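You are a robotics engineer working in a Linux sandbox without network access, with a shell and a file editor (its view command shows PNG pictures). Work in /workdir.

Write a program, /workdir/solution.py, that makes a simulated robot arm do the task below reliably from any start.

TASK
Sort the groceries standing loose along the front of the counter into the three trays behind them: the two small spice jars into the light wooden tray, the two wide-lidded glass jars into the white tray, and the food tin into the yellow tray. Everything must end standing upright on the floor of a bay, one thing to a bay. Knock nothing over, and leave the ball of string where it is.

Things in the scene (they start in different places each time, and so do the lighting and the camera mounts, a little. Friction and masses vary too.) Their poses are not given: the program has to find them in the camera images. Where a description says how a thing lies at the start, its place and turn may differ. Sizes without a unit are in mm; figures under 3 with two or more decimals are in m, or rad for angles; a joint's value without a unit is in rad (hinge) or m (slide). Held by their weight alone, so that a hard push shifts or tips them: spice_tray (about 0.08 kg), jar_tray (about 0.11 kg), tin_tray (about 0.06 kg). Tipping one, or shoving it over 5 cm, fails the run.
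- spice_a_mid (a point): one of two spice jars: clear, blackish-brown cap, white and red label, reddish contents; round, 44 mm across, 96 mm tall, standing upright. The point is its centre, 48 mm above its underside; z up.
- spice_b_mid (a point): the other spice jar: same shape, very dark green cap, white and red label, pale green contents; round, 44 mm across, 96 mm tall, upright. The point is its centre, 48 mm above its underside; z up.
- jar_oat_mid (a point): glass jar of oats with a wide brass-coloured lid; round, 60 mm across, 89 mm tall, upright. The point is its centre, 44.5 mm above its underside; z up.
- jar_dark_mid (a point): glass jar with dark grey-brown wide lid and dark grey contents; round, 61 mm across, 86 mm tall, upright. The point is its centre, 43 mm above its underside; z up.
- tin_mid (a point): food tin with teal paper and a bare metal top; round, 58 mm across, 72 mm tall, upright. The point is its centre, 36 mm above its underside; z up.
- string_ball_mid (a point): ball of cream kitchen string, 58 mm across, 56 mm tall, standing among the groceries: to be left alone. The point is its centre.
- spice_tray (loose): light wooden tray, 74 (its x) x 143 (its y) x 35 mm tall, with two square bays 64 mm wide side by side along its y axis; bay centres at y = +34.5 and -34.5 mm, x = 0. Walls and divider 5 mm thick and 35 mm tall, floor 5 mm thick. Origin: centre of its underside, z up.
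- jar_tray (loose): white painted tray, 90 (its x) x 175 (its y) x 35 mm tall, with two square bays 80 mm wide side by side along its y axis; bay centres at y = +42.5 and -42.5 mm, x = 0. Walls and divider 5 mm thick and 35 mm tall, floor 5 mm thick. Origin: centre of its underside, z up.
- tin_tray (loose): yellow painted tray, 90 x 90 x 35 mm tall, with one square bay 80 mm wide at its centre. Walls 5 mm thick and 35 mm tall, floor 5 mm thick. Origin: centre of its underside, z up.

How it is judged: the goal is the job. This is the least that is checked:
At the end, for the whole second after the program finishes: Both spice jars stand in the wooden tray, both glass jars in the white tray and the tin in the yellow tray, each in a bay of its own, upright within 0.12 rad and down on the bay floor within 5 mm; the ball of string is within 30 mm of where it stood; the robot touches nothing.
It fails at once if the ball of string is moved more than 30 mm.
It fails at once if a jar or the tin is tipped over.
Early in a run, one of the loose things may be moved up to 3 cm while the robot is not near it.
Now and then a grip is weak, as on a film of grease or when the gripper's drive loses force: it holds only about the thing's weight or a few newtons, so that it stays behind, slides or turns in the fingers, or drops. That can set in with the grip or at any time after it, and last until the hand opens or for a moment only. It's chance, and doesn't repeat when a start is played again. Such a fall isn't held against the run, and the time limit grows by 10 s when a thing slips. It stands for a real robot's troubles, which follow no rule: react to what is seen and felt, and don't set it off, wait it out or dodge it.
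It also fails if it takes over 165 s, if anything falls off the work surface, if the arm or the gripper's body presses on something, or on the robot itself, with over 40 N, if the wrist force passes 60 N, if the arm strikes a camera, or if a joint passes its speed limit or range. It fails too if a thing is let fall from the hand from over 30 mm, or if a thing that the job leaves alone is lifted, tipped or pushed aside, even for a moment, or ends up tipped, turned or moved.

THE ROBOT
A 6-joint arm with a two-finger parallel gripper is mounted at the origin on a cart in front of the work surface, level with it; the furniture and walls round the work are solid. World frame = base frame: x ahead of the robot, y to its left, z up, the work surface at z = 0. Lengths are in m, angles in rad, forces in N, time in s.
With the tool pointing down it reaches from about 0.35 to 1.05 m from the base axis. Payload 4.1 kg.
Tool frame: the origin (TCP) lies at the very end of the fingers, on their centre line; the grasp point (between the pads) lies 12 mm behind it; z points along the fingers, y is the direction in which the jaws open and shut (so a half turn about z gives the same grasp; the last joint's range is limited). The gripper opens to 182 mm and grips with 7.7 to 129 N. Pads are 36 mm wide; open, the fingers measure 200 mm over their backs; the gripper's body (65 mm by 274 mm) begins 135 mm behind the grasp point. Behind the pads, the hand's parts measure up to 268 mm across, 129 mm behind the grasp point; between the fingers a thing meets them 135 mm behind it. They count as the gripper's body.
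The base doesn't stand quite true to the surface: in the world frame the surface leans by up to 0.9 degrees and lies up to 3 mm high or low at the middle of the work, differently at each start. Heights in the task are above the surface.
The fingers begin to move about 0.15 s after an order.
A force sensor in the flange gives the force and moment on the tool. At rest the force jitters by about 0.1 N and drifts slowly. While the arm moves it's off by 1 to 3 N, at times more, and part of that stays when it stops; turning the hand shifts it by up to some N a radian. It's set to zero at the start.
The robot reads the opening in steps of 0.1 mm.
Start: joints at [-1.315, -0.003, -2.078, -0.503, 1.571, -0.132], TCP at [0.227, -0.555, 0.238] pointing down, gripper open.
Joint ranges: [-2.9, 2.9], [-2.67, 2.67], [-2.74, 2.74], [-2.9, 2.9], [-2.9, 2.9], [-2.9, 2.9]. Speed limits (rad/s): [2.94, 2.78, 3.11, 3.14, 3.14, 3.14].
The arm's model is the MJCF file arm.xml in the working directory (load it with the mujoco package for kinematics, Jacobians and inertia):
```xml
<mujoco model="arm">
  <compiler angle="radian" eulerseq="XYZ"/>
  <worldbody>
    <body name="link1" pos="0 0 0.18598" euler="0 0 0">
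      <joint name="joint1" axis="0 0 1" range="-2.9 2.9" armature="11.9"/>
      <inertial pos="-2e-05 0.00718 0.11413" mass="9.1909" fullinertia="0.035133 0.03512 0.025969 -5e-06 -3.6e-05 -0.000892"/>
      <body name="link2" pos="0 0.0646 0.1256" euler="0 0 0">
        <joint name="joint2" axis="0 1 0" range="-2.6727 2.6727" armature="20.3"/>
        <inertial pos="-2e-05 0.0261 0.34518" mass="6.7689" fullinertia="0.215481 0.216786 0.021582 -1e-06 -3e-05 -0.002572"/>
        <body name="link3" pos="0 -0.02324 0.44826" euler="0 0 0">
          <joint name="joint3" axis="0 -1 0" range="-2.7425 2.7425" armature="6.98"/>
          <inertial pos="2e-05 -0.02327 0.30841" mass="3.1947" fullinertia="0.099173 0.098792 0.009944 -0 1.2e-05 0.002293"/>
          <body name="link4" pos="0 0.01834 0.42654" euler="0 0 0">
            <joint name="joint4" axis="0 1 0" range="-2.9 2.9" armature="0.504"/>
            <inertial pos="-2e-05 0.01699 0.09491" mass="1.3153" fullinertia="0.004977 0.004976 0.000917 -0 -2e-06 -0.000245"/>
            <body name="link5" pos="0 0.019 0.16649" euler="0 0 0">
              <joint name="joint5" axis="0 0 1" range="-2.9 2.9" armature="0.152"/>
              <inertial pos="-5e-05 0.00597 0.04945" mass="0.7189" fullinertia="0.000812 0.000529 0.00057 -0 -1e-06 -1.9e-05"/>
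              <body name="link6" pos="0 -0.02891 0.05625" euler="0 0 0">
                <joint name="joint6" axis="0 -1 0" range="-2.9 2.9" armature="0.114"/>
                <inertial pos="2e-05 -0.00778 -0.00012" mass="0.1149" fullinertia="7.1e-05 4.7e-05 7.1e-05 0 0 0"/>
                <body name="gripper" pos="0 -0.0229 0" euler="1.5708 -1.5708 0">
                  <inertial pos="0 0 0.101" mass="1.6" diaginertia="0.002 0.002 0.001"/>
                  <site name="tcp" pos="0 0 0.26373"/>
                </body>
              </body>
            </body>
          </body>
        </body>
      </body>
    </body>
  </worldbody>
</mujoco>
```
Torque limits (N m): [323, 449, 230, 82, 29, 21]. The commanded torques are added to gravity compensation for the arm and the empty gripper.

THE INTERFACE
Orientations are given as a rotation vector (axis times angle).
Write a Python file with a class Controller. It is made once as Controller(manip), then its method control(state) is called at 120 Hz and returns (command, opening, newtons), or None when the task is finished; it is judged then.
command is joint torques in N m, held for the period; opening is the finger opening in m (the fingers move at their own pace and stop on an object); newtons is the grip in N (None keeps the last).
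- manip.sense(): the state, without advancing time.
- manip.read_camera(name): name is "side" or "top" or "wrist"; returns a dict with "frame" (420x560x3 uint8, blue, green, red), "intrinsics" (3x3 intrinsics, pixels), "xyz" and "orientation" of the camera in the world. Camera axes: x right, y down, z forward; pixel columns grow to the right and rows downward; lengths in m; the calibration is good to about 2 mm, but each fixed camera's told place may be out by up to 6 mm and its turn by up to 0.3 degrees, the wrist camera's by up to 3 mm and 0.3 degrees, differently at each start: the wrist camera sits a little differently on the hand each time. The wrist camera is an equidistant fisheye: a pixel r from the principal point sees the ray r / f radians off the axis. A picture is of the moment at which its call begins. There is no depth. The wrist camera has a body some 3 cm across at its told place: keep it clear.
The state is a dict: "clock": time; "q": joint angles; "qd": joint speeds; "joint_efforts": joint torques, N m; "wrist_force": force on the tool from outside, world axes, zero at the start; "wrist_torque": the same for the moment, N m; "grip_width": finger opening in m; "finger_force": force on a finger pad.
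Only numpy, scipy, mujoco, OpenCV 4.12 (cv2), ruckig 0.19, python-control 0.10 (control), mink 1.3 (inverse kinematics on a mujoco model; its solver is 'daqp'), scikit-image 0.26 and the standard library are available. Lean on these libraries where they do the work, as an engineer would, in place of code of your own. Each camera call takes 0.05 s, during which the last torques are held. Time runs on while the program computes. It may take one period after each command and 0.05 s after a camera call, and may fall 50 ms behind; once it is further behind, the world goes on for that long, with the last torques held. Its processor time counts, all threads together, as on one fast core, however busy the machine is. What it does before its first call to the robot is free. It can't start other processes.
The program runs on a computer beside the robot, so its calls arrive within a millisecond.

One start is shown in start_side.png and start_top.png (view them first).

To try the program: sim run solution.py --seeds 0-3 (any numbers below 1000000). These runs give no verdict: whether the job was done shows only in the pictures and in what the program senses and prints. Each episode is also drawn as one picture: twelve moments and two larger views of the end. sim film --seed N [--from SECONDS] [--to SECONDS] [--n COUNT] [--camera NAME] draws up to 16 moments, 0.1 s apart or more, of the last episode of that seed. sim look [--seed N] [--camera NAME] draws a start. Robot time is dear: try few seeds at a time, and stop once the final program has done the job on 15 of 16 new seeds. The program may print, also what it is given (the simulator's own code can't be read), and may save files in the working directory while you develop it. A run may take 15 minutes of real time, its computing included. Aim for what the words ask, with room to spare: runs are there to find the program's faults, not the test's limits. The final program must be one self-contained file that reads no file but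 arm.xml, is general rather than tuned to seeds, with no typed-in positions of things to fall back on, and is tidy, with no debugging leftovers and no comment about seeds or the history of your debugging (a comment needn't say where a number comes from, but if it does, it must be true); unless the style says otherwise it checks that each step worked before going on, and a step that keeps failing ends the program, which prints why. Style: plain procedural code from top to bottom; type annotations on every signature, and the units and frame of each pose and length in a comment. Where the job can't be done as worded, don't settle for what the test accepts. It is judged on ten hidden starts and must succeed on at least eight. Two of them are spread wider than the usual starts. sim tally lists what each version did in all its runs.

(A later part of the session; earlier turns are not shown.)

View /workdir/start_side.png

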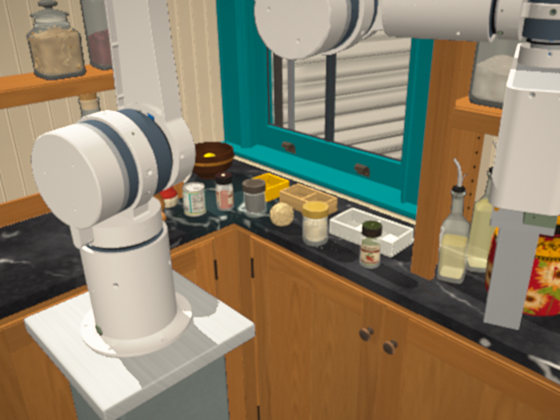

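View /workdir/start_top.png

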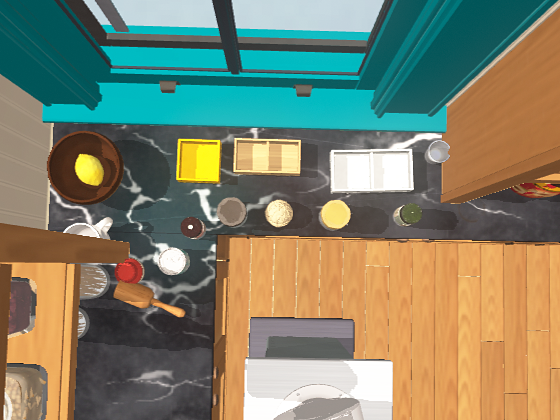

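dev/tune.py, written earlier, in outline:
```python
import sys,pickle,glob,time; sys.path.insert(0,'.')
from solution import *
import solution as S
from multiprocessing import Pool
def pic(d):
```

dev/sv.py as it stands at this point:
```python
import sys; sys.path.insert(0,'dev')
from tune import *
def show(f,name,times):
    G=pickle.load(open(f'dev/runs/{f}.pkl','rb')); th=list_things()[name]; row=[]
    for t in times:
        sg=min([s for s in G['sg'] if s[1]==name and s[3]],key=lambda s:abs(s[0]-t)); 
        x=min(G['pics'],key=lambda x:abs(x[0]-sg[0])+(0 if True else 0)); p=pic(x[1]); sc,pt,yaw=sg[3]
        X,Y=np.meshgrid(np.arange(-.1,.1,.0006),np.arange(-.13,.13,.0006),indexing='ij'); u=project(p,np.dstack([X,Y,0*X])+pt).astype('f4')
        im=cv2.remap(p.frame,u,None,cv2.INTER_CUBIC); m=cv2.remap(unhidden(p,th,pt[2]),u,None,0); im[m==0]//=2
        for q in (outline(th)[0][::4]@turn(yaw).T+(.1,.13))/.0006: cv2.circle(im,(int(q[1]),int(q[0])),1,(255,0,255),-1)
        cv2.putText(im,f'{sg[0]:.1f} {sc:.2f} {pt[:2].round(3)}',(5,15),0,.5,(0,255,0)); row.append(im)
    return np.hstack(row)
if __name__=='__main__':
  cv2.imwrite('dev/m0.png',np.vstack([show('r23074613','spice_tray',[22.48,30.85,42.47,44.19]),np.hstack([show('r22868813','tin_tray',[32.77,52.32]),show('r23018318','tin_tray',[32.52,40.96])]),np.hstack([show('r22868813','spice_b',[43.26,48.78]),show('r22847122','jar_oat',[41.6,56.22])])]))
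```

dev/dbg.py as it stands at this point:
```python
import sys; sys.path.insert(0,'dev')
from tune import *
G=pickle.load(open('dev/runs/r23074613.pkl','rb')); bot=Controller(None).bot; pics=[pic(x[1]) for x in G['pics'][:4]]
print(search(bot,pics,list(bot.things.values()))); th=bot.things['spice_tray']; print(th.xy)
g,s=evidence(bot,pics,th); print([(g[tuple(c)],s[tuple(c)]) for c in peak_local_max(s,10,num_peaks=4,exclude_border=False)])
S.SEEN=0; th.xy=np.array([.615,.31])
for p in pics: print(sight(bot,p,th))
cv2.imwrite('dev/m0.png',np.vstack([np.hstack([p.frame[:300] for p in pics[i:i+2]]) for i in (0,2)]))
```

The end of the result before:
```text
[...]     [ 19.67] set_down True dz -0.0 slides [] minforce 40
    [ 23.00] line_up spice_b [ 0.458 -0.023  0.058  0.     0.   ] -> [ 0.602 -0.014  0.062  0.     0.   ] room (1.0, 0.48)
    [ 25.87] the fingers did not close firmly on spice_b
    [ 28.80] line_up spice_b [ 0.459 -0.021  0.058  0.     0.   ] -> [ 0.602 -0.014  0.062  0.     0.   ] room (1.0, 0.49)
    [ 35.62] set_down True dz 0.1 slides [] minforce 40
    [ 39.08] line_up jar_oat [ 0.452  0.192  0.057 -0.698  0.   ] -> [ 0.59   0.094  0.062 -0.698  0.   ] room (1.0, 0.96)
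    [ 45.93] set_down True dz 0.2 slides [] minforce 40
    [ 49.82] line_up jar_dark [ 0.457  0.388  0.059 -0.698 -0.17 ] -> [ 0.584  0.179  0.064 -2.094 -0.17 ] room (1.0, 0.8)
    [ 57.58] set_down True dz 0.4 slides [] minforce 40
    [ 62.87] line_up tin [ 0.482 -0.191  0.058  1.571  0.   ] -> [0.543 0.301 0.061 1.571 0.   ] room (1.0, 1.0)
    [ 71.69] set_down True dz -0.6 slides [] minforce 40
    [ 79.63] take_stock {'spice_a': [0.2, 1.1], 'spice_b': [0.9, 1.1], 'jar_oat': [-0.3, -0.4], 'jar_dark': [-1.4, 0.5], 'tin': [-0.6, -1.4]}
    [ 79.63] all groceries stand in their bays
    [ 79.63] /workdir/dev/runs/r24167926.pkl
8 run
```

```bash
cd /workdir; cat > dev/ev.py <<'E'
import sys; sys.path.insert(0,'dev')
from tune import *
def ev(f,t0,t1,step=4,n=7):
    G=pickle.load(open(f'dev/runs/{f}.pkl','rb')); L=G['log']; k=(L[:,0]>t0)&(L[:,0]<t1)
    for l in L[k][::step]: print(f'{l[0]:.3f} F',l[7:10],'T',l[10:13],f'w {l[13]*1000:.1f} ff {l[14]:.0f} z {l[18]*1000:.1f} err',(l[1:7]*1000).round(1))
    P=[x for x in G['pics'] if t0<x[0]<t1]; P=[P[i] for i in np.linspace(0,len(P)-1,n).astype(int)]
    ims=[cv2.putText(cv2.resize(pic(x[1]).frame[150:295,180:340],None,fx=1.7,fy=1.7),f'{x[0]:.2f}',(5,15),0,.5,(0,255,0)) for x in P]
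    return np.hstack(ims)
if __name__=='__main__':
    a=ev('r23976814',25,27.3); b=ev('r24044327',48.3,53.5,14)
    cv2.imwrite('dev/m0.png',np.vstack([a,b]))
E
python dev/ev.py
```

View /workdir/dev/m0.png

```text
25.008 F [ 1.76 -0.79  0.29] T [ 0.02  0.01 -0.04] w 79.6 ff 0 z 55.1 err [ 0.  -0.2  0.1  0.3  0.  -0.1]
25.042 F [ 1.96 -0.63  0.18] T [-0.02  0.01 -0.03] w 77.6 ff 0 z 55.1 err [ 0.  -0.2  0.1  0.3  0.  -0.1]
25.075 F [ 1.78 -0.68  0.18] T [ 0.01  0.01 -0.03] w 75.5 ff 0 z 55.1 err [ 0.  -0.2  0.1  0.3  0.  -0.1]
25.108 F [ 2.08 -0.68  0.14] T [ 0.01 -0.   -0.04] w 73.3 ff 0 z 55.1 err [ 0.  -0.2  0.1  0.3  0.  -0.1]
25.142 F [ 1.96 -0.71  0.08] T [ 0.    0.   -0.02] w 70.9 ff 0 z 55.1 err [ 0.  -0.2  0.1  0.3  0.  -0.1]
25.175 F [ 1.87 -0.43  0.15] T [ 0.02  0.02 -0.02] w 68.7 ff 0 z 55.1 err [ 0.  -0.2  0.1  0.3  0.  -0.1]
25.208 F [ 1.83 -0.51  0.28] T [-0.    0.01 -0.04] w 66.3 ff 0 z 55.1 err [ 0.  -0.2  0.1  0.3  0.  -0.1]
25.242 F [ 1.91 -0.77  0.22] T [-0.01  0.02 -0.03] w 64.0 ff 0 z 55.1 err [ 0.  -0.2  0.1  0.3  0.  -0.1]
25.275 F [ 2.13 -0.75  0.28] T [ 0.02  0.01 -0.05] w 61.6 ff 0 z 55.1 err [ 0.  -0.2  0.1  0.3  0.  -0.1]
25.308 F [ 2.12 -0.54  0.26] T [-0.02  0.02 -0.02] w 59.4 ff 0 z 55.1 err [ 0.  -0.2  0.1  0.3  0.  -0.1]
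25.342 F [ 2.42 -0.4   0.75] T [ 0.04 -0.02 -0.04] w 57.7 ff 40 z 55.1 err [ 0.  -0.2  0.1  0.3  0.  -0.1]
25.375 F [ 1.77 -0.82  1.53] T [-0.04  0.07 -0.02] w 57.5 ff 40 z 55.1 err [ 0.  -0.2  0.1  0.3 -0.  -0.1]
25.408 F [ 1.49 -0.9   1.64] T [-0.04  0.05 -0.04] w 57.5 ff 40 z 55.1 err [ 0.  -0.2  0.1  0.3 -0.  -0.1]
25.442 F [ 1.84 -1.12  1.48] T [-0.06  0.05 -0.02] w 57.5 ff 40 z 55.1 err [ 0.  -0.2  0.1  0.3 -0.  -0.1]
25.475 F [ 1.78 -0.94  1.45] T [-0.05  0.06 -0.03] w 57.5 ff 40 z 55.1 err [ 0.  -0.2  0.1  0.3  0.  -0.1]
25.508 F [ 1.59 -0.7   1.65] T [-0.05  0.03 -0.01] w 57.5 ff 40 z 55.1 err [ 0.  -0.2  0.1  0.3 -0.  -0.1]
25.542 F [ 1.69 -1.01  1.35] T [-0.05  0.06 -0.05] w 57.5 ff 40 z 55.1 err [ 0.  -0.2  0.1  0.3 -0.  -0.1]
25.575 F [ 1.75 -1.11  1.45] T [-0.05  0.05 -0.05] w 57.5 ff 40 z 55.1 err [ 0.  -0.2  0.1  0.3 -0.  -0.1]
25.608 F [ 1.6  -1.01  1.58] T [-0.05  0.04 -0.04] w 57.5 ff 40 z 55.1 err [ 0.  -0.2  0.1  0.3 -0.  -0.1]
25.692 F [ 1.61 -0.94  1.51] T [-0.05  0.06 -0.04] w 57.5 ff 40 z 55.1 err [ 0.  -0.2  0.1  0.3 -0.  -0.1]
25.775 F [ 1.52 -1.49 -3.99] T [-0.11  0.08 -0.03] w 57.5 ff 40 z 55.9 err [ 0.   1.5 -0.3 -1.8 -0.  -0.1]
25.808 F [ 1.56 -1.44 -2.49] T [-0.05  0.09 -0.03] w 57.5 ff 40 z 56.9 err [ 0.   1.3 -0.5 -1.8 -0.  -0.1]
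25.842 F [ 2.05 -0.96 -2.24] T [-0.02  0.03 -0.05] w 57.5 ff 40 z 58.5 err [ 0.   0.9 -0.6 -1.4  0.  -0.1]
25.875 F [ 2.35 -1.06 -1.76] T [ 0.01  0.   -0.03] w 57.5 ff 40 z 60.4 err [ 0.   0.5 -0.5 -1.   0.  -0.1]
25.958 F [ 2.05 -0.74 -1.41] T [-0.03  0.   -0.03] w 57.5 ff 40 z 64.9 err [ 0.  -0.5 -0.2  0.6 -0.  -0.1]
25.992 F [ 2.22 -0.61 -0.38] T [-0.   -0.01 -0.03] w 57.5 ff 40 z 66.2 err [ 0.  -0.8 -0.1  0.8 -0.  -0.1]
26.025 F [ 2.35 -0.69 -1.44] T [ 0.    0.   -0.04] w 57.5 ff 40 z 66.8 err [ 0.  -0.3 -0.2  0.3  0.  -0.1]
26.058 F [ 1.53 -0.83 -1.6 ] T [ 0.01  0.03 -0.02] w 57.5 ff 40 z 67.1 err [ 0.   0.2 -0.3 -0.3  0.  -0.1]
26.092 F [ 1.39 -0.81 -2.22] T [-0.02  0.04 -0.01] w 57.5 ff 40 z 67.1 err [ 0.   0.4 -0.3 -0.4  0.  -0.1]
26.225 F [ 1.46 -0.87 -2.02] T [-0.    0.02 -0.03] w 57.5 ff 40 z 67.1 err [ 0.   0.4 -0.3 -0.5  0.  -0.1]
26.258 F [ 0.9  -1.35 -3.85] T [-0.04  0.07 -0.02] w 57.5 ff 40 z 67.3 err [ 0.   0.6 -0.4 -0.9  0.  -0.1]
26.292 F [ 1.19 -1.3  -3.06] T [-0.04  0.06 -0.03] w 57.5 ff 40 z 67.7 err [ 0.   0.5 -0.6 -1.2 -0.  -0.1]
26.325 F [ 1.96 -0.3  -3.4 ] T [-0.   -0.01 -0.02] w 57.5 ff 40 z 68.6 err [ 0.   0.5 -0.4 -0.9 -0.  -0.1]
26.408 F [ 2.75  0.08 -3.68] T [-0.01  0.01 -0.03] w 57.5 ff 40 z 74.2 err [ 0.   0.1 -0.1 -0.6  0.  -0.1]
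26.442 F [ 2.75 -0.46 -3.35] T [-0.01 -0.   -0.03] w 57.5 ff 40 z 77.8 err [ 0.   0.  -0.1 -0.6  0.  -0.1]
26.475 F [ 2.39 -1.03 -3.69] T [-0.02  0.01 -0.02] w 57.5 ff 40 z 82.2 err [ 0.   0.1 -0.  -0.3  0.  -0.1]
26.508 F [ 3.18  0.79 -3.44] T [ 0.    0.03 -0.02] w 57.5 ff 40 z 87.3 err [ 0.   0.1 -0.  -0.1  0.  -0.1]
26.542 F [ 1.31  0.33 -2.48] T [ 0.01  0.01 -0.02] w 57.5 ff 40 z 93.1 err [ 0.   0.  -0.   0.1 -0.  -0.1]
26.625 F [ 1.4  -0.49 -1.36] T [-0.06  0.09 -0.03] w 57.5 ff 40 z 109.2 err [ 0.  -1.2  0.1  1.2 -0.  -0.1]
26.658 F [ 1.38  0.11 -1.05] T [-0.06  0.09 -0.01] w 57.5 ff 40 z 115.7 err [ 0.  -1.   0.1  1.  -0.  -0.1]
26.692 F [ 3.45  0.95 -3.28] T [-0.03 -0.11 -0.02] w 57.2 ff 41 z 121.9 err [ 0.  -0.4  0.1  0.5 -0.  -0.1]
26.725 F [ 2.23  0.15 -0.1 ] T [-0.   -0.   -0.01] w 57.2 ff 39 z 127.6 err [ 0.  -0.1  0.   0.3  0.  -0.1]
26.758 F [ 1.54 -0.01 -0.02] T [-0.01  0.01 -0.03] w 57.2 ff 39 z 132.7 err [ 0.   0.1  0.   0.1  0.  -0.1]
26.842 F [ 3.42 -0.04 14.09] T [ 0.03 -0.23 -0.02] w 57.2 ff 39 z 138.7 err [ 0.1 -6.4  3.   9.1  0.  -0.1]
26.925 F [ -1.94  -1.44 -26.06] T [-0.14  0.72 -0.05] w 57.2 ff 39 z 138.7 err [-0.1  8.4  1.   9.7 -0.  -0.1]
27.008 F [10.28  7.46 32.75] T [ 1.16 -1.58  0.01] w 57.2 ff 39 z 138.7 err [  0.2 -14.6   2.3   5.3   0.2  -0.1]
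27.042 F [-2.46  0.67 -7.35] T [ 0.27  0.65 -0.02] w 57.2 ff 39 z 138.7 err [ 0.1 -9.2  0.9  4.8  0.1 -0.1]
27.075 F [ 0.87 -2.09 -5.12] T [ 0.    0.26 -0.03] w 57.2 ff 39 z 138.7 err [ 0.  -4.4  0.9  4.8  0.  -0.1]
27.108 F [ 4.88 -1.04  0.68] T [ 0.02 -0.3  -0.03] w 57.2 ff 39 z 138.7 err [ 0.  -1.8  1.1  4.6 -0.  -0.1]
27.142 F [ 1.74 -1.26 -3.67] T [-0.05  0.11 -0.05] w 57.5 ff 11 z 138.7 err [ 0.  -0.6  1.   4.7 -0.  -0.1]
27.175 F [ 1.83 -0.78 -0.35] T [-0.07  0.12 -0.03] w 58.8 ff 0 z 138.7 err [ 0.  -0.2  1.   4.7 -0.  -0.1]
27.208 F [ 2.72 -0.62  0.69] T [-0.   -0.06 -0.02] w 60.5 ff 0 z 138.7 err [ 0.  -0.1  1.1  4.6 -0.  -0.1]
27.242 F [ 2.12 -0.24 -0.21] T [-0.01  0.01 -0.05] w 62.5 ff 0 z 138.7 err [ 0.  -0.1  1.   4.6  0.  -0.1]
27.275 F [ 2.1  -0.36  0.09] T [-0.01  0.01 -0.04] w 64.7 ff 0 z 138.7 err [ 0.  -0.1  1.   4.6  0.  -0.1]
48.308 F [-0.33 -0.37  0.69] T [ 0.02 -0.03  0.01] w 66.7 ff 0 z 56.0 err [ 0.2 -0.2  0.1  0.3 -0.6  1.9]
48.425 F [-0.39 -0.33  0.64] T [ 0.03 -0.02 -0.01] w 58.5 ff 0 z 56.0 err [ 0.2 -0.2  0.1  0.3 -0.6  1.9]
48.542 F [-0.85 -0.79  2.36] T [-0.14  0.17 -0.03] w 57.2 ff 40 z 56.0 err [ 0.2 -0.2  0.1  0.3 -0.6  1.9]
48.658 F [-0.89 -0.92  2.24] T [-0.15  0.18 -0.02] w 57.2 ff 40 z 56.0 err [ 0.2 -0.2  0.1  0.3 -0.6  1.9]
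48.875 F [-0.66 -0.42 -3.69] T [-0.01 -0.01  0.01] w 57.2 ff 40 z 56.9 err [ 0.2  1.7 -0.4 -1.9 -0.6  1.9]
48.992 F [-0.56  0.59 -2.78] T [ 0. -0.  0.] w 57.2 ff 40 z 62.7 err [ 0.2  0.4 -0.5 -0.4 -0.6  1.9]
49.158 F [-0.11 -0.59 -3.14] T [-0.    0.01 -0.01] w 57.2 ff 40 z 68.0 err [ 0.2  0.3 -0.4 -0.2 -0.6  1.9]
49.325 F [ 0.01 -0.74 -3.76] T [ 0.    0.01 -0.  ] w 57.2 ff 40 z 68.4 err [ 0.2  0.6 -0.6 -0.9 -0.6  1.9]
49.492 F [-0.01 -0.41 -4.37] T [ 0.01 -0.01 -0.02] w 57.2 ff 40 z 79.6 err [ 0.2 -0.1 -0.1 -0.5 -0.6  1.9]
49.608 F [-0.93 -0.94 -2.15] T [ 0.    0.02 -0.  ] w 57.2 ff 40 z 94.9 err [ 0.2  0.   0.1  0.2 -0.6  1.9]
49.775 F [-0.75  0.61 -1.31] T [ 0.01 -0.02 -0.01] w 57.2 ff 40 z 109.9 err [ 0.2  0.1  0.1  0.1 -0.6  1.9]
49.992 F [-2.    1.11 -2.83] T [ 0.25  0.19 -0.03] w 57.2 ff 40 z 111.2 err [ 0.   0.7 -0.2 -0.8 -0.5  0.4]
50.158 F [-2.78  0.33 -2.39] T [0.1  0.11 0.04] w 57.2 ff 40 z 111.2 err [-1.4 -0.1  0.  -0.2 -0.5 -7.8]
50.275 F [-1.35 -1.01 -3.14] T [ 0.13  0.13 -0.02] w 57.2 ff 40 z 111.2 err [-1.2 -0.1  0.   0.9 -0.5 -6.5]
50.442 F [ 0.64  1.47 -3.22] T [ 0.07 -0.    0.01] w 57.2 ff 40 z 111.2 err [-0.9  0.   0.2  2.2 -0.6 -3.9]
50.608 F [ 0.39  1.46 -0.6 ] T [-0.   -0.04 -0.01] w 57.2 ff 40 z 111.2 err [-0.2 -0.   0.1  0.7 -0.6 -1.9]
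50.725 F [ 1.12 -0.55 -3.26] T [ 0.05 -0.08 -0.01] w 57.2 ff 40 z 111.2 err [-0.1 -0.  -0.1 -2.2 -0.6 -1.2]
50.892 F [-0.13  1.14 -1.26] T [ 0.01 -0.06  0.03] w 57.2 ff 40 z 111.2 err [-0.1 -0.1 -0.1 -0.9 -0.6 -0.7]
51.058 F [ 1.77 -2.67 -3.01] T [-0.18 -0.19  0.01] w 57.2 ff 40 z 111.2 err [-0.2  0.1  0.3 -0.7 -0.6 -0.7]
51.225 F [ 0.32 -1.1  -2.14] T [-0.21 -0.27  0.03] w 57.2 ff 40 z 111.2 err [-0.1 -0.2  0.1 -0.2 -0.6 -0.1]
51.342 F [-0.83  0.02 -2.77] T [0.05 0.   0.  ] w 57.2 ff 40 z 111.2 err [ 0.2 -0.2 -0.3 -0.4 -0.6  0.2]
51.508 F [-0.62 -0.19 -2.62] T [ 0.01 -0.02  0.  ] w 57.2 ff 40 z 111.2 err [ 0.2 -0.2 -0.3 -0.4 -0.6  0.2]
51.892 F [ 0.33 -0.47 -2.53] T [ 0.01 -0.1  -0.  ] w 57.2 ff 40 z 111.2 err [ 0.4 -0.4 -0.7 -1.1 -0.6  0.8]
52.008 F [-0.42 -0.04 -2.84] T [ 0.01 -0.02  0.01] w 57.2 ff 40 z 111.2 err [ 0.4  0.  -0.2 -1.3 -0.6  1.1]
52.175 F [-0.75 -0.2  -3.21] T [ 0.   -0.01 -0.02] w 57.3 ff 25 z 111.2 err [ 0.4 -0.  -0.2 -1.3 -0.6  1.1]
52.292 F [ 0.25 -0.18 -1.31] T [-0.01 -0.02  0.01] w 57.3 ff 25 z 109.0 err [ 0.4 -0.1  0.1  1.7 -0.6  1.1]
52.408 F [ 0.33 -0.85 -2.6 ] T [ 0.02 -0.03 -0.01] w 57.3 ff 25 z 100.8 err [ 0.4  0.1 -0.   1.4 -0.6  1. ]
52.525 F [-0.15 -0.26 -2.81] T [ 0.02 -0.04 -0.01] w 57.3 ff 25 z 91.5 err [ 0.4 -0.   0.   0.8 -0.6  1.1]
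52.642 F [-1.05 -0.37 -0.76] T [ 0.02 -0.06  0.01] w 57.3 ff 25 z 82.1 err [ 0.4 -0.   0.   0.4 -0.6  1.1]
52.758 F [ 0.21 -0.17 -3.2 ] T [ 0.01 -0.03 -0.01] w 57.2 ff 41 z 73.7 err [ 0.4  0.1 -0.   0.2 -0.6  1.1]
52.875 F [ 0.18 -0.37 -2.43] T [ 0.02 -0.08 -0.02] w 57.2 ff 41 z 71.3 err [ 0.4 -0.2  0.1  0.3 -0.6  1.1]
52.992 F [-0.6  -0.49 -2.27] T [ 0.02 -0.01 -0.02] w 57.2 ff 41 z 71.2 err [ 0.4 -0.3  0.2  0.5 -0.6  1. ]
53.108 F [ 0.13 -0.49 -2.38] T [ 0.03 -0.01 -0.01] w 57.2 ff 41 z 69.8 err [ 0.4  0.1  0.1  0.  -0.6  1. ]
53.225 F [-0.47 -0.37 -2.88] T [ 0.02 -0.02 -0.02] w 57.2 ff 41 z 68.0 err [ 0.4  0.1 -0.  -0.2 -0.6  1.1]
53.342 F [-0.71 -0.69 -2.18] T [ 0.04 -0.03 -0.02] w 57.2 ff 41 z 66.3 err [ 0.4  0.  -0.  -0.1 -0.6  1.1]
```

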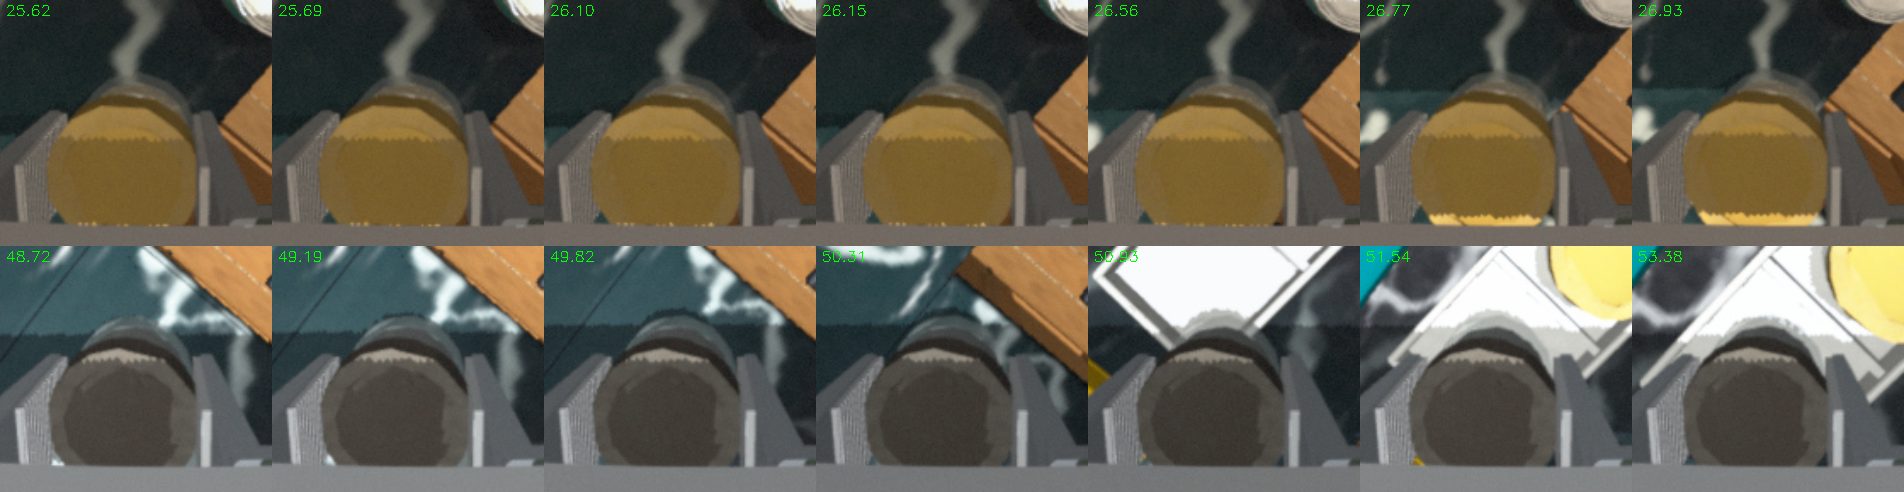

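```bash
cd /workdir; cat > dev/mv.py <<'E'
import sys; sys.path.insert(0,'dev')
from tune import *
G=pickle.load(open('dev/runs/r23969358.pkl','rb')); bot=Controller(None).bot; L=G['log']
for n,(xy,yaw) in G['pics'][4][2].items(): bot.things[n].xy,bot.things[n].yaw=xy,yaw
bot.surface=G['pics'][4][3]
for name in('tin_tray','spice_tray'):
 th=bot.things[name]; print(name,th.xy*1000)
 for x in G['pics'][4:]:
    p=pic(x[1]); r=sight(bot,p,th); i=np.searchsorted(L[:,0],x[0])-1; v=(L[i,16:20]-L[i-1,16:20])/(L[i,0]-L[i-1,0])
    if r and p.tcp[2]>.08: print(f'{x[0]:.1f}',(r.point[:2]-th.xy)*1000,round(r.score,2),'v',v,'cam',p.position[:2]-th.xy,'yaw',L[i,19].round(1))
E
python dev/mv.py
```

```text
tin_tray [562.56 125.58]
17.8 [ 0.99 -2.03] 1.64 v [ 0.13 -0.25  0.    0.1 ] cam [-0.15  0.03] yaw -1.0
18.0 [ 0.9  -1.98] 1.6 v [ 0.13 -0.25  0.    0.1 ] cam [-0.13 -0.02] yaw -1.0
18.2 [ 1.94 -1.72] 1.69 v [ 0.13 -0.25  0.    0.1 ] cam [-0.1  -0.07] yaw -1.0
18.4 [ 2.06 -1.92] 1.65 v [ 0.13 -0.25  0.    0.1 ] cam [-0.07 -0.12] yaw -1.0
26.1 [ 0.63 -0.07] 1.7 v [0. 0. 0. 0.] cam [-0.05  0.12] yaw -0.9
30.1 [ 0.71 -0.69] 1.65 v [0.  0.  0.2 0. ] cam [-0.05  0.12] yaw -0.9
30.3 [ 0.68 -0.18] 1.7 v [0.   0.   0.08 0.  ] cam [-0.05  0.12] yaw -0.9
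30.5 [ 0.62 -0.1 ] 1.7 v [0. 0. 0. 0.] cam [-0.05  0.12] yaw -0.9
30.7 [ 0.57 -0.83] 1.7 v [ 0.02 -0.06  0.    0.  ] cam [-0.05  0.12] yaw -0.9
30.9 [ 1.44 -2.85] 1.59 v [ 0.06 -0.22  0.    0.  ] cam [-0.05  0.09] yaw -0.9
31.1 [ 1.45 -2.27] 1.58 v [ 0.07 -0.27  0.    0.  ] cam [-0.03  0.04] yaw -0.9
31.3 [ 0.74 -2.21] 1.49 v [ 0.07 -0.27  0.    0.  ] cam [-0.02 -0.02] yaw -0.9
38.0 [0.04 0.2 ] 1.66 v [0. 0. 0. 0.] cam [-0.04 -0.16] yaw 0.0
41.6 [0.04 1.64] 1.64 v [0.   0.   0.17 0.  ] cam [-0.04 -0.16] yaw 0.0
41.8 [-0.06  0.82] 1.65 v [0.   0.   0.08 0.  ] cam [-0.04 -0.16] yaw 0.0
42.0 [-0.1   0.63] 1.68 v [0. 0. 0. 0.] cam [-0.04 -0.16] yaw 0.0
42.2 [0.14 0.81] 1.66 v [0.04 0.05 0.   0.  ] cam [-0.03 -0.16] yaw 0.0
42.4 [1.06 2.16] 1.6 v [0.14 0.19 0.   0.  ] cam [-0.01 -0.13] yaw 0.0
42.6 [1.35 4.71] 1.67 v [0.17 0.22 0.   0.  ] cam [ 0.02 -0.09] yaw 0.0
47.3 [-1.76 -0.37] 1.69 v [0. 0. 0. 0.] cam [ 0.08 -0.01] yaw 0.0
58.5 [0.85 3.16] 1.34 v [0.07 0.27 0.   0.  ] cam [-0.01 -0.22] yaw -0.3
58.7 [0.37 3.01] 1.46 v [0.07 0.27 0.   0.  ] cam [ 0.01 -0.16] yaw -0.3
59.4 [-0.08  2.58] 1.54 v [0.07 0.27 0.   0.  ] cam [0.05 0.01] yaw -0.3
59.6 [-0.55  2.57] 1.53 v [0.06 0.23 0.   0.  ] cam [0.07 0.06] yaw -0.3
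59.8 [-1.61  0.81] 1.63 v [0.02 0.07 0.   0.  ] cam [0.08 0.09] yaw -0.3
60.0 [-1.69 -0.09] 1.62 v [0. 0. 0. 0.] cam [0.08 0.1 ] yaw -0.3
60.2 [-1.7  -0.12] 1.62 v [0. 0. 0. 0.] cam [0.08 0.1 ] yaw -0.3
60.5 [-1.65 -0.25] 1.63 v [0.01 0.01 0.   0.  ] cam [0.08 0.1 ] yaw -0.3
60.6 [-1.53 -0.2 ] 1.63 v [0. 0. 0. 0.] cam [0.08 0.1 ] yaw -0.3
64.4 [-1.65 -0.17] 1.63 v [0. 0. 0. 0.] cam [0.08 0.1 ] yaw -0.3
66.2 [-0.07 -0.4 ] 1.57 v [0. 0. 0. 0.] cam [-0.03  0.12] yaw 0.9
70.8 [ 0.08 -0.44] 1.57 v [0. 0. 0. 0.] cam [-0.04  0.12] yaw 0.9
71.5 [-0.   -0.51] 1.55 v [0. 0. 0. 0.] cam [-0.04  0.12] yaw 0.9
75.2 [-0.08 -1.31] 1.51 v [0.   0.   0.19 0.  ] cam [-0.04  0.12] yaw 0.9
75.5 [ 0.12 -1.28] 1.52 v [0.  0.  0.2 0. ] cam [-0.04  0.12] yaw 0.9
75.7 [ 0.08 -0.67] 1.57 v [0.   0.   0.09 0.  ] cam [-0.04  0.12] yaw 0.9
75.8 [ 0.05 -0.39] 1.55 v [0. 0. 0. 0.] cam [-0.04  0.12] yaw 0.9
76.0 [ 0.22 -0.12] 1.59 v [0.04 0.04 0.   0.  ] cam [-0.03  0.12] yaw 0.9
76.3 [0.9  1.02] 1.47 v [0.15 0.17 0.   0.  ] cam [-0.01  0.15] yaw 0.9
85.4 [ 0.4  -0.06] 1.63 v [0. 0. 0. 0.] cam [-0.05  0.06] yaw -0.0
86.7 [ 0.89 -0.6 ] 1.55 v [0. 0. 0. 0.] cam [-0.05 -0.16] yaw 0.0
spice_tray [580.81 297.24]
12.9 [ 0.08 -0.69] 1.78 v [0. 0. 0. 0.] cam [-0.21 -0.06] yaw -1.0
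16.8 [ 0.93 -0.31] 1.76 v [0.  0.  0.2 0. ] cam [-0.21 -0.06] yaw -1.0
17.0 [ 0.49 -0.65] 1.79 v [0.   0.   0.08 0.  ] cam [-0.21 -0.06] yaw -1.0
17.2 [ 0.16 -0.66] 1.78 v [0. 0. 0. 0.] cam [-0.21 -0.06] yaw -1.0
17.4 [ 0.45 -1.45] 1.78 v [ 0.03 -0.05  0.    0.02] cam [-0.21 -0.06] yaw -1.0
17.6 [ 1.08 -2.31] 1.76 v [ 0.1  -0.2   0.    0.08] cam [-0.2  -0.09] yaw -1.0
17.8 [ 1.3  -3.05] 1.73 v [ 0.13 -0.25  0.    0.1 ] cam [-0.17 -0.14] yaw -1.0
18.0 [ 0.99 -3.26] 1.72 v [ 0.13 -0.25  0.    0.1 ] cam [-0.14 -0.19] yaw -1.0
26.1 [-1.51 -0.79] 1.76 v [0. 0. 0. 0.] cam [-0.07 -0.05] yaw -0.9
29.9 [-0.87 -0.25] 1.76 v [0.   0.   0.19 0.  ] cam [-0.07 -0.05] yaw -0.9
30.1 [-1.02 -0.42] 1.76 v [0.  0.  0.2 0. ] cam [-0.07 -0.05] yaw -0.9
30.3 [-1.34 -0.7 ] 1.76 v [0.   0.   0.08 0.  ] cam [-0.07 -0.05] yaw -0.9
30.5 [-1.52 -0.72] 1.77 v [0. 0. 0. 0.] cam [-0.07 -0.05] yaw -0.9
30.7 [-1.35 -1.39] 1.76 v [ 0.02 -0.06  0.    0.  ] cam [-0.07 -0.05] yaw -0.9
30.9 [-0.77 -1.62] 1.71 v [ 0.06 -0.22  0.    0.  ] cam [-0.06 -0.08] yaw -0.9
31.1 [ 0.59 -2.4 ] 1.7 v [ 0.07 -0.27  0.    0.  ] cam [-0.05 -0.13] yaw -0.9
42.6 [1.43 1.81] 1.72 v [0.17 0.22 0.   0.  ] cam [ 0.   -0.26] yaw 0.0
42.8 [1.36 1.55] 1.75 v [0.14 0.19 0.   0.  ] cam [ 0.04 -0.21] yaw 0.0
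43.0 [-1.48  0.12] 1.79 v [0.04 0.05 0.   0.  ] cam [ 0.05 -0.19] yaw 0.0
43.3 [-1.79 -0.14] 1.79 v [0. 0. 0. 0.] cam [ 0.06 -0.19] yaw 0.0
43.5 [-1.78 -0.07] 1.79 v [0.   0.01 0.   0.  ] cam [ 0.06 -0.19] yaw 0.0
43.7 [-1.78 -0.03] 1.79 v [0. 0. 0. 0.] cam [ 0.06 -0.18] yaw 0.0
43.9 [-1.82 -0.14] 1.79 v [0. 0. 0. 0.] cam [ 0.06 -0.18] yaw 0.0
47.3 [-0.   -0.37] 1.79 v [0. 0. 0. 0.] cam [ 0.06 -0.18] yaw 0.0
59.1 [0.99 2.63] 1.73 v [0.07 0.27 0.   0.  ] cam [ 0.02 -0.22] yaw -0.3
59.4 [1.04 2.71] 1.76 v [0.07 0.27 0.   0.  ] cam [ 0.04 -0.16] yaw -0.3
66.2 [-2.09 -0.71] 1.72 v [0. 0. 0. 0.] cam [-0.05 -0.05] yaw 0.9
70.8 [-2.1  -0.72] 1.72 v [0. 0. 0. 0.] cam [-0.05 -0.05] yaw 0.9
71.5 [-2.04 -0.73] 1.72 v [0. 0. 0. 0.] cam [-0.05 -0.05] yaw 0.9
75.2 [-2.05 -0.34] 1.69 v [0.   0.   0.19 0.  ] cam [-0.06 -0.05] yaw 0.9
75.5 [-1.89 -0.22] 1.7 v [0.  0.  0.2 0. ] cam [-0.06 -0.05] yaw 0.9
75.7 [-1.92 -0.6 ] 1.71 v [0.   0.   0.09 0.  ] cam [-0.06 -0.05] yaw 0.9
75.8 [-2.09 -0.76] 1.72 v [0. 0. 0. 0.] cam [-0.06 -0.05] yaw 0.9
76.0 [-1.72 -0.32] 1.73 v [0.04 0.04 0.   0.  ] cam [-0.05 -0.05] yaw 0.9
76.3 [-0.49  1.12] 1.73 v [0.15 0.17 0.   0.  ] cam [-0.03 -0.02] yaw 0.9
76.5 [-0.44  1.29] 1.79 v [0.19 0.21 0.   0.  ] cam [0.01 0.02] yaw 0.9
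```

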